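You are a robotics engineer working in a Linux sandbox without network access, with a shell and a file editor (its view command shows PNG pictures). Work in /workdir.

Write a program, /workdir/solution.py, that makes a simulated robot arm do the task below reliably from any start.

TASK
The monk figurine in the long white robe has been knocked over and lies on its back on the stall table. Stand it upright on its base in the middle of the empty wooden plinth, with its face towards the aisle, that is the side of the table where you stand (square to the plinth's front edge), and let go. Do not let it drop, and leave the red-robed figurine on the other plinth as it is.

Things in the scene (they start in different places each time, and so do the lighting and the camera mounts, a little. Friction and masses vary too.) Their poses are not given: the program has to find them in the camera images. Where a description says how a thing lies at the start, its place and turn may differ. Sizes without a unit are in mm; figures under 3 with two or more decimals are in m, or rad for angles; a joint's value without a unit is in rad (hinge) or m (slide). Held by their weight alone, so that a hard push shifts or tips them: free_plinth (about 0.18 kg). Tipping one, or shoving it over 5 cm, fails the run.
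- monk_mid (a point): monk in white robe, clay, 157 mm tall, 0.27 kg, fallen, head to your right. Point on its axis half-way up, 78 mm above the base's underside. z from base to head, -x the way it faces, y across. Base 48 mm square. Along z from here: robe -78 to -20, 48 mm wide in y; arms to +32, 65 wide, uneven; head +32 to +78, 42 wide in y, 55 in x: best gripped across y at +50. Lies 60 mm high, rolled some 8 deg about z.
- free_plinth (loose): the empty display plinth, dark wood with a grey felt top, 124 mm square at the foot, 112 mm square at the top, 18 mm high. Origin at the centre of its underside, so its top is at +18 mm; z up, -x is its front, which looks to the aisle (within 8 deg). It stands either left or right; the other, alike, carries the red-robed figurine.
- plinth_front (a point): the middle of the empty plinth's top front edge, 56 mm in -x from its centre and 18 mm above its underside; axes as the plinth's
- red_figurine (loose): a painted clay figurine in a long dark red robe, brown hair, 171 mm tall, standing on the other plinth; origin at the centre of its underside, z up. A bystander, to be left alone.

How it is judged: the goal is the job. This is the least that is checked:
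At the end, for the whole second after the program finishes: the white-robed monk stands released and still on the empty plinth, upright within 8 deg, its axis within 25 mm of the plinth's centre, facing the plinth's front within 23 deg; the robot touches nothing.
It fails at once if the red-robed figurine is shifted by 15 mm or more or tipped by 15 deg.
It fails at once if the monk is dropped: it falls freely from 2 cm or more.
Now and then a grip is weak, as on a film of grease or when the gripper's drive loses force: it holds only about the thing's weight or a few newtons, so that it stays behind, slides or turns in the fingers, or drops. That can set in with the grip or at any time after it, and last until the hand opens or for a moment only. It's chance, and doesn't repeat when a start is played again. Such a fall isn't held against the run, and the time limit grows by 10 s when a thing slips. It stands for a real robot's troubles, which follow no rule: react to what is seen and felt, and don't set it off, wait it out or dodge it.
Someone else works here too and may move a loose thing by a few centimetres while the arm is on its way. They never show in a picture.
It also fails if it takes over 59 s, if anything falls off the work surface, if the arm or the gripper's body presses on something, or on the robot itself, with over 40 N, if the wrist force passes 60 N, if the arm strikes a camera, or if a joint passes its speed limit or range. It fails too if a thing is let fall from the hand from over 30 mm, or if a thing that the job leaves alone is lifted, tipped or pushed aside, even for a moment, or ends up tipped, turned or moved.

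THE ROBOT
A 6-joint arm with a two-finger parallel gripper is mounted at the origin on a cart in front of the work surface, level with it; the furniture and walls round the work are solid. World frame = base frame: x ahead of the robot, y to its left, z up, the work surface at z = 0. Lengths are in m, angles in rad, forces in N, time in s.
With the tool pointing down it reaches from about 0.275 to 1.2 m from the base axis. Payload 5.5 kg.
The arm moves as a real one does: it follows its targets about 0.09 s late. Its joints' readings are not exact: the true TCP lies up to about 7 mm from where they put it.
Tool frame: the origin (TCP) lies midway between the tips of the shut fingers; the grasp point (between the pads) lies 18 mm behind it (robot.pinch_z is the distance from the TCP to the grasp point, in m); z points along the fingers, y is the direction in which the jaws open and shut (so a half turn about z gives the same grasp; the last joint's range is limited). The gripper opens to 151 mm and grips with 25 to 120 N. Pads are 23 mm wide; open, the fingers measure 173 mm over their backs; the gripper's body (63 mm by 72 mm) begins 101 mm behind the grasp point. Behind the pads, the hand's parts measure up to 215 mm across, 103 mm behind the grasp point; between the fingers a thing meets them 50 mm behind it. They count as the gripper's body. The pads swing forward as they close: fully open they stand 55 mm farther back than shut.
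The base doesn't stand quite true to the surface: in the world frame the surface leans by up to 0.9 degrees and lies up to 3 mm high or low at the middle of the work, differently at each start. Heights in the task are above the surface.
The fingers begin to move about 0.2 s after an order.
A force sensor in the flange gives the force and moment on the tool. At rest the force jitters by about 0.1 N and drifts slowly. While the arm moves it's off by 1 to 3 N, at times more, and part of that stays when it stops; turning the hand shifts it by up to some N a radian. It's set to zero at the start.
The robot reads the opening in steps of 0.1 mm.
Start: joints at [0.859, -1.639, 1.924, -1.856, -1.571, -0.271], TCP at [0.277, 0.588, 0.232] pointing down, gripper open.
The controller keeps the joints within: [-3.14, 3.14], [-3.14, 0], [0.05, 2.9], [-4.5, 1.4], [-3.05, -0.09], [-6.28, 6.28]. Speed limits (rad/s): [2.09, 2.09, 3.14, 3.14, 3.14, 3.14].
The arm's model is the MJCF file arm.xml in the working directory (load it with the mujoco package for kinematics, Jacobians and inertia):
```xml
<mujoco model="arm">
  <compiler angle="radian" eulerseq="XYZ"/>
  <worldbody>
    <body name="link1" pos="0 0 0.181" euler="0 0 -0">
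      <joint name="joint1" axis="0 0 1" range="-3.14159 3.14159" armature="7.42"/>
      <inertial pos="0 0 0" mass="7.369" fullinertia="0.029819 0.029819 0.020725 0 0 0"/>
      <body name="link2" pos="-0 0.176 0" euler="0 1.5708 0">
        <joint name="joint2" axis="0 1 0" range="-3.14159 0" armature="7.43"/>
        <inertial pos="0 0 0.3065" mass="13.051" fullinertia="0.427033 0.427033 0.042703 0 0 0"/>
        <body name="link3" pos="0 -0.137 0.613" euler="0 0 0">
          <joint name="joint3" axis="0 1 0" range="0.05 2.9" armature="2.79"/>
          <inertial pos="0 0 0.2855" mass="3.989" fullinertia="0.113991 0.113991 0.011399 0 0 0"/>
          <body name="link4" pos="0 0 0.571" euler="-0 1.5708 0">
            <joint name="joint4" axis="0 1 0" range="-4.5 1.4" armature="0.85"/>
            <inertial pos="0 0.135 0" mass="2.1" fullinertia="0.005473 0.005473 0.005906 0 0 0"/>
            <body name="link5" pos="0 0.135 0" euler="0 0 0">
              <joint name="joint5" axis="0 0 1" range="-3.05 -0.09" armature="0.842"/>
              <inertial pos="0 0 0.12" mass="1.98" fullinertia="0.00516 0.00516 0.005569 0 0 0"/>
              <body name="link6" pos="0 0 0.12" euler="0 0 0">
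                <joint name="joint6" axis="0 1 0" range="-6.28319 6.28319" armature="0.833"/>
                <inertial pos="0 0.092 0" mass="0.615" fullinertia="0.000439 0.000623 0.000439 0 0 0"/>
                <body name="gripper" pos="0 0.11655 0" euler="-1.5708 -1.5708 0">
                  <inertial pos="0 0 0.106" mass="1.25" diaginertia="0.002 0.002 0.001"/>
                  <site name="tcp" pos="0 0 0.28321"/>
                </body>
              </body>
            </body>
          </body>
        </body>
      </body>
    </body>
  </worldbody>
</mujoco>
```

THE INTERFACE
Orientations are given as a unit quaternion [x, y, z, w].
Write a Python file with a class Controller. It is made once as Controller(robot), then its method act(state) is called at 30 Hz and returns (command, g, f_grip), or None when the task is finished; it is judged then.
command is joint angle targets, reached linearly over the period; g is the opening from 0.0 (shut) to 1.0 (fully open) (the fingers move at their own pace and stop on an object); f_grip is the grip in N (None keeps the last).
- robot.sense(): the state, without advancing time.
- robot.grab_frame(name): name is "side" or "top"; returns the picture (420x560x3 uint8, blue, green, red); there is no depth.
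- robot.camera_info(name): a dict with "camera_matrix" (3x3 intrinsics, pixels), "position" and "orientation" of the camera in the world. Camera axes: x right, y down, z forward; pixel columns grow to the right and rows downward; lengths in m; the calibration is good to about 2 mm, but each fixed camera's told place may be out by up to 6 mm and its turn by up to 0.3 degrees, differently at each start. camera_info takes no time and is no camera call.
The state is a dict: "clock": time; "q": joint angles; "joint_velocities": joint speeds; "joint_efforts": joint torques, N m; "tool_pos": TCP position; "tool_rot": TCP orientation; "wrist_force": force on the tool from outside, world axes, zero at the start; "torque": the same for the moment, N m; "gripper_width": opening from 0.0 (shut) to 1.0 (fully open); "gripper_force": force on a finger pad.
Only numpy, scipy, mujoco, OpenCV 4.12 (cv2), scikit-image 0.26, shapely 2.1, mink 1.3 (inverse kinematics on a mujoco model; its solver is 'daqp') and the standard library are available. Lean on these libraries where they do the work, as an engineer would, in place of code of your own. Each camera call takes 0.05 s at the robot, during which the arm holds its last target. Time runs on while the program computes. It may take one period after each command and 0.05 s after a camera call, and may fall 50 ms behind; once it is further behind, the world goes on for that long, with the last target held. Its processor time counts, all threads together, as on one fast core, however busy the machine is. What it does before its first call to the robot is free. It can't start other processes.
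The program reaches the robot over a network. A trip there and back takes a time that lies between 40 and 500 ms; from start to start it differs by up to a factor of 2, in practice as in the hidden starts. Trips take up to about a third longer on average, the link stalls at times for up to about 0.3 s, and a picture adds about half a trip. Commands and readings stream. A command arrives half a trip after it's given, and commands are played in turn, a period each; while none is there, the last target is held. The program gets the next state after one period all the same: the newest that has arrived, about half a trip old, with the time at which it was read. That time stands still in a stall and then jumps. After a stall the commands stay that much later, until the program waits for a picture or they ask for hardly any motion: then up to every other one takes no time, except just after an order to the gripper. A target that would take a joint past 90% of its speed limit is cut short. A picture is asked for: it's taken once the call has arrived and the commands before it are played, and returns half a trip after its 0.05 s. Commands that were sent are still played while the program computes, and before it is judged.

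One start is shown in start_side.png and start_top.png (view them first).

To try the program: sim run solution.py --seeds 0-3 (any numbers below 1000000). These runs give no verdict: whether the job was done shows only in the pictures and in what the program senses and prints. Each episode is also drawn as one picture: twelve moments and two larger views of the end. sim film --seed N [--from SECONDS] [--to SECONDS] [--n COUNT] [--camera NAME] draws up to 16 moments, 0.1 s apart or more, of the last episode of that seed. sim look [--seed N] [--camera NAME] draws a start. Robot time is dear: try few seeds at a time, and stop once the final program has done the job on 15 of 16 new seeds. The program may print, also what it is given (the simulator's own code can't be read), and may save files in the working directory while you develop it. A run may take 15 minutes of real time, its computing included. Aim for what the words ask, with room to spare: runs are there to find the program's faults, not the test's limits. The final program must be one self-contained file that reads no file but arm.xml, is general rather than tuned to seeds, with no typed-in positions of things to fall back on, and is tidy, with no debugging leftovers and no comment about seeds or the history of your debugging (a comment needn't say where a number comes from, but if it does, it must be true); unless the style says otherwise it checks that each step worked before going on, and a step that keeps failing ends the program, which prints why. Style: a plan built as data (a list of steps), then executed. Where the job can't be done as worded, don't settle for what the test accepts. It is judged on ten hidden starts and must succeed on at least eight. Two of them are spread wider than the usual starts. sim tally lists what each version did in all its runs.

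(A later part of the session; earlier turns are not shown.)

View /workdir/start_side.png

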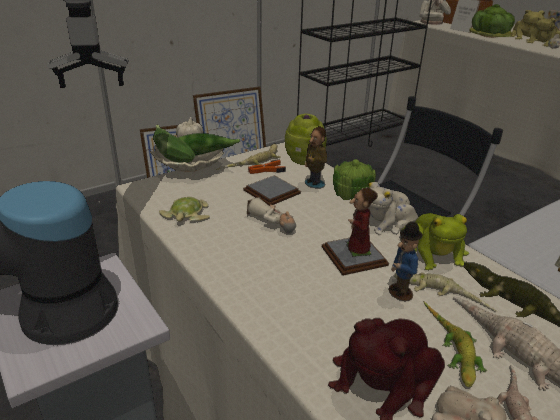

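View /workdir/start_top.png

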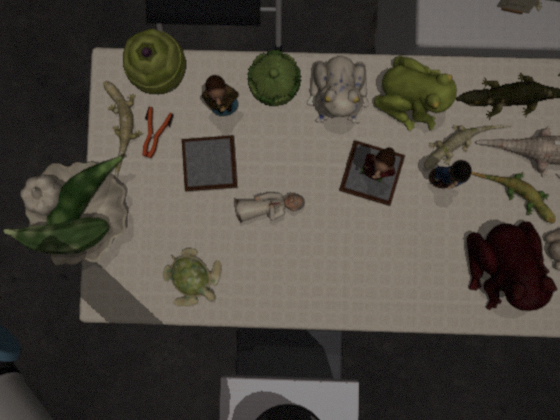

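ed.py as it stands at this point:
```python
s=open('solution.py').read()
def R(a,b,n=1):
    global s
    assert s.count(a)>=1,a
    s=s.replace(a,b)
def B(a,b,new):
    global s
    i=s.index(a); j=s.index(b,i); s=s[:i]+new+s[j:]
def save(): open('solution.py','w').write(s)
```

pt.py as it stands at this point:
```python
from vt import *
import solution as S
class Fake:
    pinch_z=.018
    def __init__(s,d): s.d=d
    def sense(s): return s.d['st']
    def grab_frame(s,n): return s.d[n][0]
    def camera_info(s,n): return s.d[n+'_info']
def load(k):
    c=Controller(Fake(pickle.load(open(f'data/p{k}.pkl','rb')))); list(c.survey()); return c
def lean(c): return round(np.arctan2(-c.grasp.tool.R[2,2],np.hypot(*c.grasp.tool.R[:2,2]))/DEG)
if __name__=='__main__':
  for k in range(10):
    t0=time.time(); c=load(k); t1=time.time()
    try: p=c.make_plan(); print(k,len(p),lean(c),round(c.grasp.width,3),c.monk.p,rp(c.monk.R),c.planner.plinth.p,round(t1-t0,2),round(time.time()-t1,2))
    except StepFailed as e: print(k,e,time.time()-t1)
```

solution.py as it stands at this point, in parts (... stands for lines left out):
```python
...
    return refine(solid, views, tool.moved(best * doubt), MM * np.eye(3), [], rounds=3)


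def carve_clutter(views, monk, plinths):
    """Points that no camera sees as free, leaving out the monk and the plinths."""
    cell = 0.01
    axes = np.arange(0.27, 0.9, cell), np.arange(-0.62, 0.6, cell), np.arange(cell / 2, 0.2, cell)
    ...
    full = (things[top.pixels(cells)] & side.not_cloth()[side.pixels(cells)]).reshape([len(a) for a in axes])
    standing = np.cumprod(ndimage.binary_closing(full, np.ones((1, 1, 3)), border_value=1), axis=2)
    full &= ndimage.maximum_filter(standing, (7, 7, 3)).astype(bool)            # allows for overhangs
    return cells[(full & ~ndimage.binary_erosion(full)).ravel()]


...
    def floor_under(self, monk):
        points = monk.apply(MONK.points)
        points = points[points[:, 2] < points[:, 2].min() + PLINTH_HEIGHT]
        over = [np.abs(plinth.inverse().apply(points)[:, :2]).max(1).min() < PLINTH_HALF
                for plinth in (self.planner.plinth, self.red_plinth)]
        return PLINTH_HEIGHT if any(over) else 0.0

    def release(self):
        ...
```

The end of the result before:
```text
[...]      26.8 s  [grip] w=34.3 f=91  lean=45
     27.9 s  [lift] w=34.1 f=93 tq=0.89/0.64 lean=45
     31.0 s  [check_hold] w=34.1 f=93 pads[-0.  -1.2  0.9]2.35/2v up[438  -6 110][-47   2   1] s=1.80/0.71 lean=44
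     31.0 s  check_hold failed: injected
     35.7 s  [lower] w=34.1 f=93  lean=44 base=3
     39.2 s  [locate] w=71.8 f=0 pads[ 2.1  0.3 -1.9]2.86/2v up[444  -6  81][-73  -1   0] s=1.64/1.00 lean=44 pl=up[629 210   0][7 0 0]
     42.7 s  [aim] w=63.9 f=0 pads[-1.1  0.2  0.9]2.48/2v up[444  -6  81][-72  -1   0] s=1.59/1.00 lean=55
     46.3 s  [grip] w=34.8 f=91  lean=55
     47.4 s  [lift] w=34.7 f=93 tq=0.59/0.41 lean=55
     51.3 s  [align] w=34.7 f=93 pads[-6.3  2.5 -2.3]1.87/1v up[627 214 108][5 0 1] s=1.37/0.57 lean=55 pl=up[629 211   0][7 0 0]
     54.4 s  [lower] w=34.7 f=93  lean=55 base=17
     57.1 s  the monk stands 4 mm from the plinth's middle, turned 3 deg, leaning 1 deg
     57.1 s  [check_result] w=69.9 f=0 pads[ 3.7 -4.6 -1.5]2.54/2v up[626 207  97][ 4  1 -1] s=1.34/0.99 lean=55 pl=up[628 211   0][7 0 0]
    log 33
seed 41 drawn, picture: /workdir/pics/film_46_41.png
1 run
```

```bash
cd /workdir; cat > e.py <<'E'
from ed import *
R('''    return cells[(full & ~ndimage.binary_erosion(full)).ravel()]''','''    points = cells[(full & ~ndimage.binary_erosion(full)).ravel()]
    return points[~over_plinth(plinths[0], points)]''')
R('''def carve_clutter(views, monk, plinths):
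    """Points that no camera sees as free, leaving out the monk and the plinths."""''','''def over_plinth(plinth, points):
    return np.abs(plinth.inverse().apply(points)[:, :2]).max(1) < PLINTH_HALF


def carve_clutter(views, monk, plinths):
    """Points that no camera sees as free, leaving out the monk, the plinths and the room over the first one."""''')
R('''        over = [np.abs(plinth.inverse().apply(points)[:, :2]).max(1).min() < PLINTH_HALF
                for plinth in (self.planner.plinth, self.red_plinth)]
''','''        over = [over_plinth(plinth, points).any() for plinth in (self.planner.plinth, self.red_plinth)]
''')
save()
E
python e.py; awk 'length>120' solution.py; sed -n '1,/^# -* the task/p' solution.py | head -c 29000
```

```bash
cd /workdir; sed -n '/^# -* motion planning/,/^# -* the task/p' solution.py; python pt.py
```

```text
"""Stand the fallen white-robed monk on the empty plinth, facing the aisle.

The monk, the plinths and the finger pads are found by fitting small solid models to the
camera pictures.  The monk is gripped across its head with the hand leaning one way, and set
down with the hand leaning the other way.  A plan is a list of steps; each step checks its own
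result, and after a failed step the scene is looked at again and a new plan is made.
"""
from collections import namedtuple
from itertools import islice, product

import cv2
import mink
import mujoco
import numpy as np
from scipy import ndimage
from scipy.interpolate import CubicSpline
from scipy.spatial import cKDTree
from scipy.spatial.transform import Rotation, Slerp
from skimage.measure import marching_cubes

cv2.setNumThreads(1)

MM = 1e-3
DEG = np.pi / 180
X, Y, UP = np.eye(3)


class StepFailed(Exception):
    """A step's check did not pass."""


class Replan(StepFailed):
    """The scene has changed, and where things are now is already known."""


# ---------------------------------------------------------------- geometry

def unit(v):
    return v / np.linalg.norm(v)


def turn(axis, angle):
    return Rotation.from_rotvec(np.asarray(axis) * angle).as_matrix()


def angle_between(a, b):
    return float(np.arccos(np.clip(unit(a) @ unit(b), -1, 1)))


def grid(*axes):
    return np.stack(np.meshgrid(*axes, indexing="ij"), -1).reshape(-1, len(axes))


def ramp(value, zero_at, one_at):
    return np.clip((value - zero_at) / (one_at - zero_at), 0, 1)


class Pose(namedtuple("Pose", "R p")):
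    """A rigid transform: rotation matrix R and position p."""

    def __matmul__(self, other):
        return Pose(self.R @ other.R, self.apply(other.p))

    def apply(self, points):
        return points @ self.R.T + self.p

    def inverse(self):
        return Pose(self.R.T, -self.R.T @ self.p)

    def moved(self, offset):
        return Pose(self.R, self.p + offset)


# ---------------------------------------------------------------- models of the things

PAINTS = ROBE, LIT_ROBE, SKIN, HAIR, DARK, WOOD, FELT, BLACK, NOT_BLACK = range(9)
PAINT_WEIGHT = np.array([0.3, 0.6, 2.5, 1.5, 1.0, 2.0, 0.0, 1.0, 0.7])
EDGE_BINS = 8
ROUND, BOXY = 2, 12

# A part is a superellipsoid swept from one centre and set of radii to another, in mm.
MONK_PARTS = [
    (DARK, BOXY, (0, 0, -76), (24, 24, 2), (0, 0, -76), (24, 24, 2)),           # base
    (ROBE, ROUND, (0, 0, -71), (24, 24, 3), (1, -1, -21), (18, 17.5, 3)),       # skirt
    (ROBE, ROUND, (1, -1, -21), (18, 17.5, 3), (0, -1, 22), (16, 18, 10)),      # chest
    (ROBE, ROUND, (-2, 21, 22), (7, 7, 7), (0, 26, 1), (7.5, 7.5, 7.5)),        # right arm
    (ROBE, ROUND, (0, 26, 1), (7, 7, 7), (-9, 22, -17), (5, 5, 5)),
    (SKIN, ROUND, (-10, 21, -21), (4, 4, 4), (-11, 21, -25), (4, 4, 4)),
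    (ROBE, ROUND, (0, -21, 22), (7, 7, 7), (-2, -29, -1), (7.5, 7.5, 7.5)),     # left arm
    (ROBE, ROUND, (-2, -29, -1), (7, 7, 7), (-19, -10, 3), (5, 5, 5)),
    (SKIN, ROUND, (-21, -6, 4), (4, 4, 4), (-23, -1, 4), (4, 4, 4)),
    (HAIR, ROUND, (4, -1, 60), (18, 19, 18), (18, -1, 61), (12, 11.5, 12)),     # head
    (SKIN, ROUND, (-3, -1, 45), (18, 17, 16), (-5, -1, 57), (17, 18.5, 16)),
    (SKIN, ROUND, (-22, -1, 55), (3, 3, 3), (-26, -1, 50), (4, 4, 4)),          # nose
]
PLINTH_PARTS = [
    (WOOD, 40, (0, 0, 4), (62, 62, 4), (0, 0, 4), (62, 62, 4)),
    (WOOD, 40, (0, 0, 12), (56, 56, 6), (0, 0, 12), (56, 56, 6)),
    (FELT, 40, (0, 0, 16), (52, 52, 3), (0, 0, 16), (52, 52, 3)),
]
PAD_PARTS = [(BLACK, BOXY, (0, 0, -18), (11.5, 5.5, 18), (0, 0, -18), (11.5, 5.5, 18))]

MONK_BASE = np.array([0, 0, -0.078])
MONK_HEAD = np.array([0, -0.001, 0.054])       # the two places where it is gripped
MONK_SKIRT = np.array([0, 0, -0.044])
MONK_CENTRE = np.array([0, 0, -0.008])
MONK_WEIGHT = 0.27 * 9.81
PLINTH_HEIGHT = 0.018
PLINTH_HALF = 0.062
RED_RADIUS, RED_TOP = 0.042, 0.192             # a cylinder round the red figurine on its plinth
PAD_THICKNESS = 0.011
FULL_OPENING = 0.151
FINGER_LINK = 0.080
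TOOL_LENGTH = 0.283
PINCH_DEPTH = 0.018


class Solid:
    """The surface of a thing as points with normals and paints."""

    def __init__(self, points, normals, paints):
        self.points, self.normals, self.paints = points, normals, paints

    @classmethod
    def from_parts(cls, parts, cell):
        ends = np.array([part[2:] for part in parts], float)
        low = (ends[:, ::2] - ends[:, 1::2]).min((0, 1)) - 3.5 * cell
        high = (ends[:, ::2] + ends[:, 1::2]).max((0, 1)) + 3.5 * cell
        axes = [np.arange(a, b, cell) for a, b in zip(low, high)]
        cells = grid(*axes)
        paint = np.full(len(cells), -1)
        for (colour, power, *_), (c0, r0, c1, r1) in zip(parts, ends):
            for s in np.linspace(0, 1, 1 + int(np.linalg.norm(c1 - c0) / cell)):
                scaled = np.abs(cells - c0 - s * (c1 - c0)) / (r0 + s * (r1 - r0))
                paint[(scaled ** power).sum(1) <= 1] = colour
        paint = paint.reshape([len(a) for a in axes])
        field = ndimage.gaussian_filter((paint >= 0).astype(float), 0.7)
        vertices, _, normals, _ = marching_cubes(field, 0.5)
        nearest = ndimage.distance_transform_edt(paint < 0, return_distances=False, return_indices=True)
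        paints = paint[tuple(nearest)][tuple(np.round(vertices).astype(int).T)]
        order = np.random.default_rng(0).permutation(len(vertices))
        return cls((low + vertices[order] * cell) * MM, normals[order].astype(float), paints[order])

    def features(self, view, pose, count):
        """What the view should show of it: model points, with a feature map and a weight for each."""
        eye = view.pose.inverse() @ pose
        ray = unit(eye.p)
        across = unit(np.cross(Y, ray))
        axes = np.array([across, np.cross(ray, across), ray]) @ eye.R
        points, normals = self.points @ axes.T, self.normals @ axes.T
        size = 3 * MM
        place = (points[:, :2] - points[:, :2].min(0)) / size + 3
        cells = tuple(place.astype(int).T)
        depth = np.full(place.max(0).astype(int) + 4, np.inf)
        np.minimum.at(depth, cells, points[:, 2])
        face = np.flatnonzero((normals[:, 2] < -0.45) & (points[:, 2] < depth[cells] + 2 * size))[:count]
        beyond = tuple((place + 1.5 * normals[:, :2]).astype(int).T)
        rim = np.flatnonzero((np.abs(normals[:, 2]) < 0.25) & np.isinf(depth[beyond]))
        first_in_cell = np.unique(np.ravel_multi_index(cells, depth.shape)[rim], return_index=True)[1]
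        rim = rim[np.sort(first_in_cell)][:count]
        paints = self.paints[face].copy()
        paints[(paints == ROBE) & (self.normals[face] @ pose.R[2] > 0.75)] = LIT_ROBE
        bins = np.round(np.arctan2(normals[rim, 1], normals[rim, 0]) / np.pi * EDGE_BINS) % EDGE_BINS
        return (self.points[np.r_[face, rim]], np.r_[paints, len(PAINTS) + bins],
                np.r_[PAINT_WEIGHT[paints] / len(face), np.full(len(rim), 1 / len(rim))])


MONK = Solid.from_parts(MONK_PARTS, 2.0)
PLINTH = Solid.from_parts(PLINTH_PARTS, 2.0)
PAD = Solid.from_parts(PAD_PARTS, 1.0)


def pad_setback(opening):
    """How far the finger tips stand behind the TCP at this opening."""
    return FINGER_LINK - np.sqrt(FINGER_LINK ** 2 - (opening / 2) ** 2)


class Pads(Solid):
    """Both finger pads in the tool frame, without the ends that join the fingers."""

    def __init__(self, opening):
        keep = np.flatnonzero(PAD.points[:, 2] > -0.030)[:1500]
        self.tip = -pad_setback(opening)
        shift = np.array([[0, side * (opening + PAD_THICKNESS) / 2, self.tip] for side in (-1, 1)])
        super().__init__((PAD.points[keep, None] + shift).reshape(-1, 3),
                         PAD.normals[keep].repeat(2, 0), PAD.paints[keep].repeat(2))

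    def features(self, view, pose, count):
        """Adds points just past the tips, which keep a fit from sliding up the black fingers."""
        points, channels, weights = super().features(view, pose, count)
        ray = unit(pose.p - view.pose.p) @ pose.R
        onward = unit(UP - ray * ray[2])
        corners = np.array([(x, y, self.tip) for y in (self.points[:, 1].min() + 0.005, self.points[:, 1].max() - 0.005)
                            for x in (-0.011, 0.011)]).reshape(2, 2, 3)
        ends = corners[[0, 1], (corners @ onward).argmax(1)]
        past = np.vstack([ends + reach * onward for reach in (0.003, 0.005, 0.007)])
        return (np.vstack([points, past]), np.r_[channels, np.full(len(past), NOT_BLACK)],
                np.r_[weights, np.full(len(past), PAINT_WEIGHT[NOT_BLACK] / len(past))])


def lying(heading, roll):
    """The monk's rotation when it lies with its head towards `heading`; roll 0 is on its back."""
    R = turn(UP, heading) @ np.column_stack([-UP, Y, X]) @ turn(UP, roll)
    under = MONK.points @ R[2]
    foot, head = under[MONK.points[:, 2] < -0.06].min(), under[MONK.points[:, 2] > 0.04].min()
    return turn(np.cross(R[:, 2], UP), max(foot - head, -0.005) / 0.135) @ R


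def uprighted(R):
    """The monk's rotation after the least turn that makes it upright."""
    return Rotation.align_vectors(UP, R[:, 2])[0].as_matrix() @ R


def lowest(monk):
    return (MONK.points @ monk.R[2]).min() + monk.p[2]


def resting(R, xy, floor=0.0):
    """The monk's pose with rotation R and its lowest point at the height `floor`."""
    return Pose(R, np.array([xy[0], xy[1], floor - (MONK.points @ R[2]).min()]))


# ---------------------------------------------------------------- vision

WORK_AREA = (0.30, 0.76), (-0.38, 0.38)        # x and y limits of the searches
NEUTRAL = 0.6                                  # what a pixel gives, about, under a correct fit
PLINTH_SCORE, PADS_SCORE = 0.9, 1.3            # least scores of believable fits
MONK_SCORE = 0.8


class View:
    """One picture, as maps of how well each pixel fits each paint and each edge direction."""

    def __init__(self, picture, info, offset):
        self.K = np.asarray(info["camera_matrix"])
        self.pose = Pose(Rotation.from_quat(info["orientation"]).as_matrix(), info["position"] + offset)
        self.height, self.width = picture.shape[:2]
        self.hidden = np.zeros(picture.shape[:2], bool)
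        smooth = cv2.GaussianBlur(picture.astype(np.float32), (0, 0), 0.7)
        black = np.percentile(smooth[::3, ::3], 0.5)
        log = np.log(np.maximum(smooth - black, 0) + 18, dtype=np.float32)
        table = log[self.pixels(grid(*(np.linspace(*limits, 40) for limits in WORK_AREA), [0.0]))]
        log -= np.median(table[table[:, 1] >= np.median(table[:, 1])], 0)       # relative to the lit cloth
        self.light = light = log.mean(2)
        self.red = red = log[..., 2] - log[..., 1]
        self.yellow = log[..., 1] - log[..., 0]
        level = cv2.morphologyEx(light, cv2.MORPH_CLOSE, np.ones((21, 21))).clip(-0.8, 0)     # of broad shadows
        local = light - level
        skin = ramp(red, 0.06 + 0.02 * level, 0.16 + 0.06 * level) * ramp(red, 0.65, 0.45) * ramp(local, -1.1, -0.8)
        grey = ramp(np.abs(red), 0.16, 0.08) * ramp(self.yellow, 0.40, 0.25)
        paints = [grey * ramp(local, -1.0, -0.6),
                  grey * ramp(light - 0.7 * level, -0.5, -0.1),
                  skin,
                  grey * ramp(local, -1.3, -0.9) * ramp(light, -0.05, -0.25),
                  ramp(light - 0.5 * level, -0.3, -0.7),
                  ramp(light, -0.25, -0.55) * ramp(red, 0.0, 0.15),
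                  grey * ramp(light, -0.1, -0.3),
                  ramp(light, -0.65, -1.2),
                  ramp(light, -1.1, -0.7)]
        dx, dy = (cv2.Sobel(light, cv2.CV_32F, *order, scale=1 / 8) for order in ((1, 0), (0, 1)))
        edges = []
        for angle in np.arange(EDGE_BINS) * np.pi / EDGE_BINS:
            c, s = float(np.cos(angle)), float(np.sin(angle))
            along = np.maximum(np.abs(c * dx + s * dy) - 0.5 * np.abs(c * dy - s * dx), 0)
            edges.append(2 * along / (along + 0.06) - 0.3)
        self.maps = np.array([1.5 * paint - 0.5 for paint in paints] + edges, np.float32)

    def project(self, points):
        uvw = self.pose.inverse().apply(points) @ self.K.T
        return uvw[..., :2] / uvw[..., 2:]

    def pixels(self, points):
        u, v = np.round(self.project(points)).astype(int).T
        return v.clip(0, self.height - 1), u.clip(0, self.width - 1)

    def hide(self, balls, subject):
        """Make pixels covered by balls that are not behind `subject` count neither for nor against a fit."""
        mask = np.zeros(self.hidden.shape, np.uint8)
        depths = (balls[:, :3] - self.pose.p) @ self.pose.R[:, 2]
        limit = (subject - self.pose.p) @ self.pose.R[:, 2] + 0.03
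        for (u, v), radius, depth in zip(self.project(balls[:, :3]), balls[:, 3], depths):
            if 0.1 < depth < limit:
                cv2.circle(mask, (round(u), round(v)), round(self.K[0, 0] * radius / depth), 1, -1)
        self.hidden |= mask.astype(bool)
        self.maps[:, self.hidden] = NEUTRAL

    def mask_of(self, points, border):
        mask = np.zeros(self.hidden.shape, np.uint8)
        mask[self.pixels(points)] = 1
        return cv2.dilate(mask, np.ones((2 * border + 1,) * 2)).astype(bool)

    def skin_apart_from(self, monk):
        """Pixels with the colour of a face that are not the monk's."""
        skin = ndimage.binary_dilation(self.maps[SKIN] > -0.2)
        return skin & ~self.mask_of(monk.apply(MONK.points), 2)

    def rule_out_skin(self, mask):
        self.maps[SKIN, mask] = np.minimum(self.maps[SKIN, mask], 0)

    def not_cloth(self):
        """Pixels that show neither the cloth nor a shadow on it."""
        shade = np.maximum(-self.light, 0)
        odd = (np.abs(self.red) > 0.1 + 0.2 * shade) | (np.abs(self.yellow) > 0.13 + 0.2 * shade) | (shade > 0.85)
        rough = np.abs(self.light - cv2.medianBlur(self.light, 5)) > 0.04
        mask = cv2.morphologyEx((odd | rough).astype(np.uint8), cv2.MORPH_CLOSE, np.ones((3, 3)))
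        return cv2.morphologyEx(mask, cv2.MORPH_OPEN, np.ones((4, 4))).astype(bool)

    def blurred_maps(self, sigma):
        return cv2.GaussianBlur((self.maps * ~self.hidden).reshape(-1, self.width), (0, 0), sigma)

    def score(self, features, rotations, positions, maps=None):
        """How well the features fit at each of many poses."""
        points, channels, weights = features
        to_image = self.K @ self.pose.R.T
        turned = (to_image @ rotations @ points.T).astype(np.float32)
        origin = ((positions - self.pose.p) @ to_image.T).astype(np.float32)[..., None]
        u, v, w = (turned[..., i, :] + origin[:, i] for i in range(3))
        rows = (v / w).clip(0, self.height - 1) + (channels * self.height).astype(np.float32)
        maps = self.maps.reshape(-1, self.width) if maps is None else maps
        return cv2.remap(maps, u / w, rows, cv2.INTER_LINEAR) @ weights.astype(np.float32)


class Fit(namedtuple("Fit", "pose score seen")):
    """A fitted pose, the score of its visible part, and the share of the model that the robot does not hide."""

    def convincing(self, threshold):
        return self.seen > 0.25 and self.score > threshold * self.seen


def refine(solid, views, start, shifts, turns, pivot=np.zeros(3), rounds=8):
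    """Cross-entropy search near `start`.  The rows of `shifts` and `turns` are the translations
    and the rotation vectors (about the model point `pivot`) by which the pose is uncertain."""
    rng = np.random.default_rng(0)
    shifts, turns = np.reshape(shifts, (-1, 3)), np.reshape(turns, (-1, 3))
    size = len(shifts) + len(turns)
    mean, cov = np.zeros(size), np.eye(size)
    pose = start
    for i in range(rounds):
        if i % 3 == 0:
            features = [solid.features(view, pose, 150) for view in views]
        tries = np.vstack([mean, rng.multivariate_normal(mean, cov, 60 * size if i == 0 else 25 * size)])
        rotations = Rotation.from_rotvec(tries[:, len(shifts):] @ turns).as_matrix() @ start.R
        positions = start.apply(pivot) + tries[:, :len(shifts)] @ shifts - rotations @ pivot
        scores = np.mean([view.score(f, rotations, positions) for view, f in zip(views, features)], 0)
        best = np.argsort(0.004 * (tries ** 2).sum(1) - scores)[:4 * size]
        spread = tries[best] - tries[best].mean(0)
        mean, cov = tries[best].mean(0), 0.25 * cov + spread.T @ spread / len(best)
        pose = Pose(rotations[best[0]], positions[best[0]])
    hidden, total = np.mean([(weights @ view.hidden[view.pixels(pose.apply(points))], weights.sum())
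                             for view, (points, _, weights) in zip(views, features)], 0)
    return Fit(pose, scores[best[0]] - NEUTRAL * hidden, 1 - hidden / total)


def scan(solid, views, poses, spots, keep):
    """Try each pose at every spot on the table; return the best few that differ."""
    maps = [view.blurred_maps(1.5) for view in views]
    found = []
    for pose in poses:
        positions = np.column_stack([spots, np.full(len(spots), pose.p[2])])
        middle = Pose(pose.R, positions.mean(0))
        scores = sum(view.score(solid.features(view, middle, 50), pose.R, positions, blurred)
                     for view, blurred in zip(views, maps))
        for _ in range(2):
            best = scores.argmax()
            found.append((scores[best], Pose(pose.R, positions[best])))
            scores[np.linalg.norm(spots - spots[best], axis=1) < 0.06] = -np.inf
    kept = []
    for _, pose in sorted(found, key=lambda entry: -entry[0]):
        if all(np.linalg.norm(pose.p - other.p) > 0.03 or np.trace(pose.R.T @ other.R) < 2.6 for other in kept):
            kept.append(pose)
            if len(kept) == keep:
                break
    return kept


def spots_near(centre=None, radius=np.inf, step=0.007):
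    spots = grid(*(np.arange(*limits, step) for limits in WORK_AREA))
    return spots if centre is None else spots[np.linalg.norm(spots - centre[:2], axis=1) < radius]


def best_of(fits):
    return max(fits, key=lambda fit: fit.score + NEUTRAL * (1 - fit.seen))


def fit_plinths(views, spots, keep):
    poses = [Pose(turn(UP, yaw * DEG), np.zeros(3)) for yaw in range(-30, 31, 6)]
    return [refine(PLINTH, views, pose, [4 * MM * X, 4 * MM * Y], 4 * DEG * UP, rounds=6)
            for pose in scan(PLINTH, views, poses, spots, keep)]


def find_plinths(top):
    """The fits of the empty plinth and of the one with the red figurine, in that order."""
    fits = fit_plinths([top], spots_near(), 4)
    first = best_of(fits)
    others = [fit for fit in fits if np.linalg.norm(fit.pose.p - first.pose.p) > 0.11]
    if not others or not best_of(others).convincing(PLINTH_SCORE):
        raise StepFailed("cannot see both plinths")
    felt = grid(*2 * [np.linspace(-0.04, 0.04, 25)], [PLINTH_HEIGHT])
    return sorted([first, best_of(others)], key=lambda fit: top.red[top.pixels(fit.pose.apply(felt))].std())


def is_upright(monk):
    return monk.R[2, 2] > 0.7


def refine_monk(views, pose, tilt=0.7 * DEG, rounds=8):
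    """Fit the monk near a pose in which it lies or stands; `tilt` is the doubt about its slope."""
    axis = pose.R[:, 2]
    if is_upright(pose):
        turns = [tilt * X, tilt * Y, 15 * DEG * UP]
    else:
        turns = [6 * DEG * UP, 10 * DEG * axis, tilt * np.cross(axis, UP)]
    return refine(MONK, views, pose, np.diag([5, 5, 3]) * MM, turns, rounds=rounds)


def find_monk(views, poses, spots, keep, tilt=0.7 * DEG):
    fits = [refine_monk(views, pose, tilt, 5) for pose in scan(MONK, views, poses, spots, keep)]
    return refine_monk(views, best_of(fits).pose, tilt)


def find_monk_anyhow(views, spots, guess):
    """Find the monk near `guess`, or else lying on any side, or standing on the table or a plinth."""
    down = [resting(lying(heading * DEG, roll * DEG), (0, 0))
            for heading in range(0, 360, 15) for roll in range(0, 360, 90)]
    up = [resting(turn(UP, yaw * DEG), (0, 0), floor) for yaw in range(0, 360, 45) for floor in (0, PLINTH_HEIGHT)]
    fit = best_of([find_monk(views, down, spots, 5, 3 * DEG), find_monk(views, up, spots, 3),
                   refine_monk(views, guess, 2 * DEG)])
    if is_upright(fit.pose):
        return fit
    rolled = [Pose(fit.pose.R @ turn(UP, roll * DEG), fit.pose.p) for roll in range(0, 360, 30)]
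    best = best_of(refine_monk(views, pose, 2 * DEG, 4) for pose in rolled)
    return best_of([fit, refine_monk(views, best.pose, 2 * DEG)])


def track_monk(views, pose, spots):
    """Find the monk again, allowing only for its having been slid over the table."""
    turned = [Pose(turn(UP, yaw * DEG) @ pose.R, pose.p) for yaw in range(-30, 31, 10)]
    return best_of(refine(MONK, views, start, [4 * MM * X, 4 * MM * Y], 5 * DEG * UP)
                   for start in [pose] + scan(MONK, views, turned, spots, 2))


def fit_held_monk(views, expected, jaw_axis):
    """Fit the monk in the fingers, where it may have swung about the jaw axis or slid along the pads."""
    head, axis = expected.apply(MONK_HEAD), expected.R[:, 2]
    across = np.cross(jaw_axis, axis)
    shifts = [3 * MM * axis, 2 * MM * across, MM * jaw_axis]
    turns = [4 * DEG * jaw_axis, 4 * DEG * axis, DEG * across]
    swung = [turn(jaw_axis, swing * DEG) @ expected.R for swing in (-40, -25, -12, 12, 25, 40)]
    starts = [Pose(R, head - R @ MONK_HEAD) for R in swung] + [expected.moved(-0.012 * axis)]
    fit = refine(MONK, views, expected, shifts, turns, MONK_HEAD)
    other = best_of(refine(MONK, views, start, shifts, turns, MONK_HEAD, 3) for start in starts)
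    return refine(MONK, views, other.pose, shifts, turns, MONK_HEAD) if other.score > fit.score else fit


def fit_pads(views, tool, opening, doubt):
    """Fit the finger pads near where the joints put them; `doubt` is how far off that may be."""
    solid = Pads(opening)
    offsets = grid(*3 * [np.linspace(-2.5, 2.5, 21)])
    scores = np.mean([view.score(solid.features(view, tool, 60), tool.R, tool.p + offsets * doubt)
                      for view in views], 0)
    best = offsets[np.argmax(scores - 0.03 * (offsets ** 2).sum(1))]
    return refine(solid, views, tool.moved(best * doubt), MM * np.eye(3), [], rounds=3)


def over_plinth(plinth, points):
    return np.abs(plinth.inverse().apply(points)[:, :2]).max(1) < PLINTH_HALF


def carve_clutter(views, monk, plinths):
    """Points that no camera sees as free, leaving out the monk, the plinths and the room over the first one."""
    cell = 0.01
    axes = np.arange(0.27, 0.9, cell), np.arange(-0.62, 0.6, cell), np.arange(cell / 2, 0.2, cell)
    cells = grid(*axes)
    top, side = views
    known = np.vstack([monk.apply(MONK.points)] + [plinth.apply(PLINTH.points) for plinth in plinths])
    things = top.not_cloth() & ~top.mask_of(known, 4)
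    full = (things[top.pixels(cells)] & side.not_cloth()[side.pixels(cells)]).reshape([len(a) for a in axes])
    standing = np.cumprod(ndimage.binary_closing(full, np.ones((1, 1, 3)), border_value=1), axis=2)
    full &= ndimage.maximum_filter(standing, (7, 7, 3)).astype(bool)            # allows for overhangs
    points = cells[(full & ~ndimage.binary_erosion(full)).ravel()]
    return points[~over_plinth(plinths[0], points)]


# ---------------------------------------------------------------- the arm

# The shoulder's range is cut short so that the elbow stays out of the unseen space behind the base.
JOINT_LOW = np.array([-3.14, -2.5, 0.05, -4.5, -3.05, -6.28]) + 0.03
JOINT_HIGH = np.array([3.14, 0.0, 2.9, 1.4, -0.09, 6.28]) - 0.03
JOINT_SPEED = np.array([2.09, 2.09, 3.14, 3.14, 3.14, 3.14])
PERIOD = 1 / 30

# Capsules round the links: body, one end, the other end, radius.
SHOULDER = [("link1", (0, 0, -0.13), (0, 0, 0.02), 0.09),
            ("link2", (0, -0.1, 0), (0, 0.035, 0), 0.085),
            ("link2", (0, 0, 0), (0, 0, 0.36), 0.06)]
FOREARM = [("link3", (0, 0, 0.1), (0, 0, 0.571), 0.046)]
WRIST = [("link4", (0, -0.02, 0), (0, 0.135, 0), 0.05),
         ("link5", (0, 0, -0.03), (0, 0, 0.12), 0.05),
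         ("link6", (0, -0.02, 0), (0, 0.1, 0), 0.05),
         ("gripper", (0, 0, 0.02), (0, 0, 0.135), 0.045)]
MONK_BALLS = MM * np.array([(x, y, -70, 8) for x in (-19, 19) for y in (-19, 19)]
                           + [(0, 0, -53, 25), (0, 0, -25, 24), (0, -2, 5, 34), (0, 0, 55, 28)], float)


def place_balls(pose, balls):
    return np.column_stack([pose.apply(balls[:, :3]), balls[:, 3]])


def pad_balls(opening):
    y, z = (opening + PAD_THICKNESS) / 2, -pad_setback(opening)
    return np.array([(x, side * y, z - back, 0.007)
                     for side in (-1, 1) for x in (-0.006, 0.006) for back in (0.006, 0.018, 0.030)])


def linkage_balls(opening):
    y, z = opening / 2, -pad_setback(opening)
    finger = [(y + 0.009, z - 0.043, 0.014), (y + 0.012, z - 0.066, 0.024),
              (y / 2 + 0.016, z / 2 - 0.097, 0.026), (0.018, -0.130, 0.030)]
    return np.array([(0, side * a, b, radius) for side in (-1, 1) for a, b, radius in finger])


class Arm:
    """Kinematics in the cameras' frame; `bias` is how far the TCP is seen to be from the model's."""

    def __init__(self):
        self.config = mink.Configuration(mujoco.MjModel.from_xml_path("arm.xml"))
        self.task = mink.FrameTask("tcp", "site", position_cost=1.0, orientation_cost=0.5, lm_damping=1e-3)
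        self.bias = np.zeros(3)
        self.shoulder, self.forearm, self.wrist = (self.fill(part) for part in (SHOULDER, FOREARM, WRIST))

    def fill(self, capsules):
        rows = [(self.config.model.body(name).id, *centre, radius) for name, a, b, radius in capsules
                for centre in np.linspace(a, b, 2 + int(np.linalg.norm(np.subtract(a, b)) / (0.7 * radius)))]
        rows = np.array(rows)
        return rows[:, 0].astype(int), rows[:, 1:4], rows[:, 4]

    def tool(self, q):
        self.config.update(q)
        site = self.config.data.site("tcp")
        return Pose(site.xmat.reshape(3, 3).copy(), site.xpos + self.bias)

    def balls(self, q):
        """The tool's pose, and balls (x, y, z, radius) filling the shoulder, forearm and wrist."""
        tool, data = self.tool(q), self.config.data
        return tool, *(np.column_stack([np.einsum("nij,nj->ni", data.xmat[ids].reshape(-1, 3, 3), centres)
                                        + data.xpos[ids] + self.bias, radii])
                       for ids, centres, radii in (self.shoulder, self.forearm, self.wrist))

    def all_balls(self, q, opening):
        tool, *links = self.balls(q)
        return np.vstack(links + [place_balls(tool, pad_balls(opening)), place_balls(tool, linkage_balls(opening))])

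    def solve(self, pose, q):
        """The joint angles near `q` that reach `pose`, or None."""
        self.config.update(q)
        self.task.set_target(mink.SE3.from_rotation_and_translation(mink.SO3.from_matrix(pose.R), pose.p - self.bias))
        for _ in range(20):
            step = mink.solve_ik(self.config, [self.task], 1.0, "daqp", damping=1e-6, limits=[])
            size = np.abs(step).max()
            self.config.integrate_inplace(step, min(1.0, 0.5 / max(size, 1e-9)))
            if size < 3e-3:
                q = self.config.q
                return q if np.all(q > JOINT_LOW) and np.all(q < JOINT_HIGH) else None
        return None

    def timed(self, path, speed, share, ramp_time=0.45):
        """Joint targets, one a period, along `path` with a smooth start and stop.  The TCP keeps
        below `speed` and the joints below `share` of their speed limits."""
        tips = np.array([self.tool(q).p for q in path])
        spans = np.maximum((np.abs(np.diff(path, axis=0)) / (share * JOINT_SPEED)).max(1),
                           np.linalg.norm(np.diff(tips, axis=0), axis=1) / speed)
        knots = np.r_[0, np.cumsum(spans + 1e-4)]
        rate = np.convolve(np.ones(int(knots[-1] / PERIOD) + 1), np.hanning(int(ramp_time / PERIOD) + 4)[1:-1])
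        return CubicSpline(knots, path, bc_type="natural")(np.cumsum(rate) / rate.sum() * knots[-1])


# ---------------------------------------------------------------- motion planning

STANDOFF = 0.075                               # from the grasp back to where the last look is taken
LIFT = 0.035
HOVER = 0.018                                  # of the monk's base above the place where it will stand
RETREAT = 0.09
LOOKOUT = 0.12                                 # a further rise that takes the hand out of the side view
ROOMY, TIGHT = (0.014, 0.026), (0.008, 0.018)  # a plan's clearance, and how much wider than the monk the jaws open
RUN_MARGIN = 0.005
SELF_MARGIN = 0.015                            # more, between the wrist or hand and the shoulder
JOINT_LEVER = 0.18                             # counts the joint range left over as clearance, in m a radian
PAD_ALLOWANCE = 0.008                          # the pads may come this much closer

# Leans of the hand to try, in degrees (see make_grasp).
STAND_LEANS = (50, 55, 45, 60, 40, 35, 65, 30)
UPRIGHT_LEANS = (55, 70, 90, 110, 125)
STOPOVER_GRIPS = [(MONK_HEAD, lean) for lean in (45,
```

```text
# ---------------------------------------------------------------- motion planning

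STANDOFF = 0.075                               # from the grasp back to where the last look is taken
LIFT = 0.035
HOVER = 0.018                                  # of the monk's base above the place where it will stand
RETREAT = 0.09
LOOKOUT = 0.12                                 # a further rise that takes the hand out of the side view
ROOMY, TIGHT = (0.014, 0.026), (0.008, 0.018)  # a plan's clearance, and how much wider than the monk the jaws open
RUN_MARGIN = 0.005
SELF_MARGIN = 0.015                            # more, between the wrist or hand and the shoulder
JOINT_LEVER = 0.18                             # counts the joint range left over as clearance, in m a radian
PAD_ALLOWANCE = 0.008                          # the pads may come this much closer

# Leans of the hand to try, in degrees (see make_grasp).
STAND_LEANS = (50, 55, 45, 60, 40, 35, 65, 30)
UPRIGHT_LEANS = (55, 70, 90, 110, 125)
STOPOVER_GRIPS = [(MONK_HEAD, lean) for lean in (45, 30, 15)] + [(MONK_SKIRT, lean) for lean in (0, -15, 15)] + [
    (MONK_HEAD, lean) for lean in (0, -15)]

# `tool` is the tool's pose in the monk's frame, `site` the point gripped, `width` the monk's width there.
Grasp = namedtuple("Grasp", "tool site lean width opening")


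def blend(a, b, rise=0.0, outward=0.0):
    """Poses from `a` to `b`, on a path that bows up by `rise` and away from the robot by `outward`."""
    bow = rise * UP + outward * X
    count = 3 + int((np.linalg.norm(b.p - a.p) + 2 * np.linalg.norm(bow)) / 0.035
                    + Rotation.from_matrix(a.R.T @ b.R).magnitude() / 0.2)
    s = np.linspace(0, 1, count)
    eased = 3 * s ** 2 - 2 * s ** 3 if rise else s
    rotations = Slerp([0, 1], Rotation.from_matrix([a.R, b.R]))(eased).as_matrix()
    return [Pose(R, a.p + e * (b.p - a.p) + 4 * t * (1 - t) * bow) for R, e, t in zip(rotations, eased, s)]


def backed_off(tool, distance):
    return tool.moved(-distance * tool.R[:, 2])


def standing_on(plinth):
    return Pose(plinth.R, plinth.p + PLINTH_HEIGHT * UP - MONK_BASE)


def make_grasp(monk, site, lean, near, slack):
    """A grasp across the monk with level jaws, turned like the tool pose `near`.  The hand comes from
    above a lying monk (from the face of a standing one) at lean 0, and from its crown at lean 90."""
    axis = monk.R[:, 2]
    jaw = monk.R[:, 1] if is_upright(monk) else unit(np.cross(UP, axis))
    approach = np.cos(lean * DEG) * np.cross(jaw, axis) - np.sin(lean * DEG) * axis
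    jaw = jaw * np.copysign(1, jaw @ near.R[:, 1])
    point = monk.apply(site)
    point[2] = max(point[2], lowest(monk) + 0.031)
    across = monk.apply(MONK.points[np.abs(MONK.points[:, 2] - site[2]) < 0.013]) @ jaw
    point += jaw * ((across.max() + across.min()) / 2 - point @ jaw)
    tool = Pose(np.column_stack([np.cross(jaw, approach), jaw, approach]), point + PINCH_DEPTH * approach)
    return Grasp(monk.inverse() @ tool, site, lean, np.ptp(across), np.ptp(across) + slack)


class Planner:
    """Finds joint paths that keep the arm, and the monk if it is held, clear of things."""

    def __init__(self, arm, clutter, red_plinth, plinth):
        self.arm = arm
        ring = np.linspace(0, 2 * np.pi, 24, endpoint=False)
        red = [(r * np.cos(a), r * np.sin(a), z) for r in (RED_RADIUS, RED_RADIUS / 2) for a in ring
               for z in np.linspace(0.03, RED_TOP, 18)]
        self.fixed = cKDTree(np.vstack([clutter, red_plinth.apply(np.vstack([red, PLINTH.points[:2500]]))]))
        self.plinth_tree = cKDTree(PLINTH.points[:2500])
        self.plinth = plinth
        self.margin, self.slack = RUN_MARGIN, ROOMY[1]

    def clearance(self, balls, reach=0.12):
        """The least gap between the balls and the things on the table."""
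        gaps = np.minimum(self.fixed.query(balls[:, :3], distance_upper_bound=reach)[0],
                          self.plinth_tree.query(self.plinth.inverse().apply(balls[:, :3]),
                                                 distance_upper_bound=reach)[0])
        return (gaps - balls[:, 3]).min()

    def room(self, q, opening, carried=None, loose=None):
        """The least clearance at `q`.  `carried` is a held monk's pose in the tool frame, and `loose`
        the pose of one to steer round."""
        tool, shoulder, forearm, wrist = self.arm.balls(q)
        tips = place_balls(tool, pad_balls(opening))
        body = np.vstack([forearm, wrist, place_balls(tool, linkage_balls(opening))])
        gaps = [(body[:, 2] - body[:, 3]).min(), self.clearance(tips) + PAD_ALLOWANCE,
                JOINT_LEVER * np.minimum(q - JOINT_LOW, JOINT_HIGH - q).min()]
        if loose is not None:
            gaps.append(gap_between(np.vstack([tips, body]), place_balls(loose, MONK_BALLS)) + PAD_ALLOWANCE)
        if carried is not None:
            body = np.vstack([body, place_balls(tool @ carried, MONK_BALLS)])
        gaps.append(gap_between(np.vstack([body[len(forearm):], tips]), shoulder) - SELF_MARGIN)
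        return min(self.clearance(body), *gaps)

    def follow(self, q, poses, *checks):
        """The joint path through `poses`, or None.  Given the arguments of `room`, it keeps the margin,
        or at least comes no closer to things than it starts."""
        margin = min(self.margin, self.room(q, *checks) - MM) if checks else None
        path = [q]
        for pose in poses[1:]:
            q = self.arm.solve(pose, q)
            if q is None or np.abs(q - path[-1]).max() > 0.6 or (checks and self.room(q, *checks) < margin):
                return None
            path.append(q)
        return np.array(path)

    def line(self, q, tool, *checks):
        return self.follow(q, blend(self.arm.tool(q), tool), *checks)

    def first_clear(self, q, choices, *checks):
        paths = (self.follow(q, poses, *checks) for poses in choices)
        return next((path for path in paths if path is not None), None)

    def travel(self, q, tool, opening, loose=None):
        """A path for the empty hand."""
        start = self.arm.tool(q)
        least = min(0.2 * np.linalg.norm(tool.p - start.p), 0.1)
        bows = (0, 0), (0.08, 0), (0.03, 0.1), (0.18, 0.08)
        return self.first_clear(q, (blend(start, tool, least + rise, least + outward) for rise, outward in bows),
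                                opening, None, loose)

    def carry(self, q, grasp, goal):
        """A path that takes the held monk to `goal`, as low as there is room for."""
        carried = grasp.tool.inverse()
        monk = self.arm.tool(q) @ carried
        bows = (0, 0), (0, 0.04), (0, -0.04), (0.04, 0), (0.1, 0), (0.22, 0.04)
        choices = ([pose @ grasp.tool for pose in blend(monk, goal, *bow)] for bow in bows)
        return self.first_clear(q, choices, grasp.width, carried)

    def erect(self, q, grasp, goal):
        """Paths that raise the held monk upright over the spot where it lay, its base kept low."""
        carried = grasp.tool.inverse()
        monk = self.arm.tool(q) @ carried
        axis = monk.R[:, 2]
        upright = uprighted(monk.R)
        yaw = Rotation.from_matrix(goal.R @ upright.T).as_rotvec()[2]
        low = lowest(monk)
        for floor, share, shift in product((PLINTH_HEIGHT + HOVER, 0.08, 0.2), (0.5, 0.0, 1.0), (0.0, -0.04, 0.05)):
            poses = blend(monk, Pose(turn(UP, share * yaw) @ upright, monk.p + shift * axis))
            poses = [resting(pose.R, pose.p, z) @ grasp.tool
                     for pose, z in zip(poses, np.linspace(low, floor, len(poses)))]
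            if self.admits(poses[-1], q, grasp.width, carried):
                path = self.follow(q, poses, grasp.width, carried)
                if path is not None:
                    yield path

    def set_aside(self, q, grasp):
        """A path that brings the held monk upright over the nearest place where it can be let go."""
        monk = self.arm.tool(q) @ grasp.tool.inverse()
        upright = uprighted(monk.R)
        under_head = monk.apply(MONK_HEAD) - upright @ MONK_HEAD
        shifts = sorted(grid(*2 * [np.linspace(-0.075, 0.075, 7)], [0.0]), key=np.linalg.norm)
        for shift, yaw in product(shifts, (0, -30, 30)):
            place = resting(turn(UP, yaw * DEG) @ upright, under_head + shift)
            if np.linalg.norm((place.p - self.plinth.p)[:2]) < 0.025:
                place = place.moved(PLINTH_HEIGHT * UP)
            elif self.clearance(place_balls(place, MONK_BALLS)) < 0.008:
                continue
            if self.can_let_go(q, grasp, place):
                path = self.carry(q, grasp, place.moved(max(under_head[2] - place.p[2], 0) * UP))
                if path is not None:
                    return path
        return self.carry(q, grasp, standing_on(self.plinth).moved(HOVER * UP))

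    def admits(self, tool, q, opening, carried=None):
        """A quick test of a single pose."""
        q = self.arm.solve(tool, q)
        return q is not None and self.room(q, opening, carried) > self.margin

    def deliver(self, q, grasp, goal):
        """The paths from a lifted monk to hovering over `goal`: one to erect it, if needed, and one to carry it."""
        hover = goal.moved(HOVER * UP)
        if not self.admits(hover @ grasp.tool, q, grasp.width, grasp.tool.inverse()):
            return None
        if is_upright(self.arm.tool(q) @ grasp.tool.inverse()) or not is_upright(goal):
            raisings = [np.array([q])]
        else:
            raisings = islice(self.erect(q, grasp, goal), 4)
        for raising in raisings:
            path = self.carry(raising[-1], grasp, hover)
            if path is not None and self.can_let_go(path[-1], grasp, goal):
                return raising, path
        return None

    def can_let_go(self, q, grasp, goal):
        down = self.line(q, goal.moved(-0.012 * UP) @ grasp.tool)
        return down is not None and self.line(down[-1], backed_off(goal @ grasp.tool, RETREAT),
                                              grasp.opening) is not None

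    def pick_up(self, q, monk, site, lean):
        """A grasp and the joint angles once the monk is lifted with it, or None if something is in the way."""
        grasp = make_grasp(monk, site, lean, self.arm.tool(q), self.slack)
        tool = monk @ grasp.tool
        if not self.admits(tool, q, grasp.opening):
            return None
        path = self.travel(q, backed_off(tool, STANDOFF), grasp.opening, monk)
        for target in (tool, tool.moved(lift_height(monk) * UP)):
            path = None if path is None else self.line(path[-1], target, grasp.opening)
        return None if path is None else (grasp, path[-1])

    def direct_grasp(self, q, monk, tries=None):
        """A grasp with which the monk can go straight to the plinth, or None."""
        for lean in (UPRIGHT_LEANS if is_upright(monk) else STAND_LEANS)[:tries]:
            picked = self.pick_up(q, monk, MONK_HEAD, lean)
            if picked and self.deliver(picked[1], picked[0], standing_on(self.plinth)):
                return picked[0]
        return None

    def stopovers(self, monk):
        """Poses with free room round them in which to put a lying monk first, the handiest first."""
        roll = np.arctan2(monk.R[2, 1], -monk.R[2, 0])
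        spots = grid(np.arange(0.44, 0.57, 0.04), np.arange(-0.2, 0.25, 0.05))
        rotations = [lying(side * 90 * DEG, roll) for side in (-1, 1)]
        rotations += [turn(UP, yaw * DEG) for yaw in range(0, 360, 60)]
        poses = [resting(R, spot) for R in rotations for spot in spots]
        poses = [pose for pose in poses if self.clearance(place_balls(pose, MONK_BALLS)) > 0.035]

        def effort(pose):
            swing = Rotation.from_matrix(pose.R @ monk.R.T).magnitude()
            awkward = abs(roll) > 40 * DEG and not is_upright(pose)
            return np.linalg.norm((pose.p - monk.p)[:2]) + 0.1 * swing + 0.3 * awkward

        poses.sort(key=effort)
        upright = [pose for pose in poses if is_upright(pose)][:20]
        flat = [pose for pose in poses if not is_upright(pose)][:20]
        return sorted(upright + flat, key=effort)

    def indirect_grasp(self, q, monk):
        """A grasp and a stopover from which there is a direct grasp, or None."""
        places, good = self.stopovers(monk), {}
        for site, lean in STOPOVER_GRIPS:
            picked = self.pick_up(q, monk, site, lean)
            for i, place in enumerate(places if picked else []):
                if good.get(i) is False or (is_upright(place) and (site is not MONK_HEAD or lean < 30)):
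                    continue
                if paths := self.deliver(picked[1], picked[0], place):
                    good[i] = self.direct_grasp(paths[1][-1], place, 3) is not None
                    if good[i]:
                        return picked[0], place
        return None

    def choose(self, q, monk):
        """The grasp to use, and the stopover on the table if one is needed."""
        try:
            for self.margin, self.slack in (ROOMY, TIGHT):
                if grasp := self.direct_grasp(q, monk):
                    return grasp, None
            for self.margin, self.slack in () if is_upright(monk) else (ROOMY, TIGHT):
                if choice := self.indirect_grasp(q, monk):
                    return choice
        finally:
            self.margin = RUN_MARGIN
        raise StepFailed("no grasp has a clear path")


def gap_between(a, b):
    return (np.linalg.norm(a[:, None, :3] - b[:, :3], axis=2) - a[:, None, 3] - b[:, 3]).min()


def lift_height(monk):
    if is_upright(monk):
        return max(PLINTH_HEIGHT + HOVER - monk.apply(MONK_BASE)[2], HOVER)
    return LIFT


# ---------------------------------------------------------------- the task
import 1.2140395641326904
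0 13 45 0.04 [0.466 0.131 0.028] [-54.8 -11.4   1.8] [0.64  0.056 0.   ] 0.67 0.04
1 13 50 0.04 [0.589 0.043 0.025] [-106.4  -15.2    1.8] [ 0.542 -0.138  0.   ] 0.63 0.04
2 13 50 0.039 [0.479 0.093 0.025] [-71.6 -10.    1.2] [0.589 0.239 0.   ] 0.61 0.04
  0.0 s  no room to take the monk straight to the plinth: moving it first
3 10 15 0.04 [0.516 0.035 0.025] [-66.7 -12.3   2. ] [0.654 0.119 0.   ] 0.63 0.17
4 13 50 0.039 [0.548 0.033 0.024] [-129.    -9.     1.5] [0.557 0.232 0.   ] 0.64 0.05
5 13 50 0.039 [0.505 0.096 0.031] [-66.1  -8.4   0.5] [ 0.541 -0.213  0.   ] 0.58 0.04
6 13 50 0.039 [0.439 0.046 0.028] [-106.2   -7.4    1. ] [0.615 0.066 0.   ] 0.62 0.04
7 13 50 0.04 [ 0.437 -0.028  0.028] [-114.4  -11.3    2. ] [0.631 0.187 0.   ] 0.66 0.04
8 13 50 0.039 [ 0.504 -0.1    0.027] [-89.3  -9.4   1.9] [0.628 0.065 0.   ] 0.67 0.06
9 13 50 0.04 [0.549 0.139 0.027] [-102.9  -14.4    1.8] [ 0.589 -0.122  0.   ] 0.64 0.07
```

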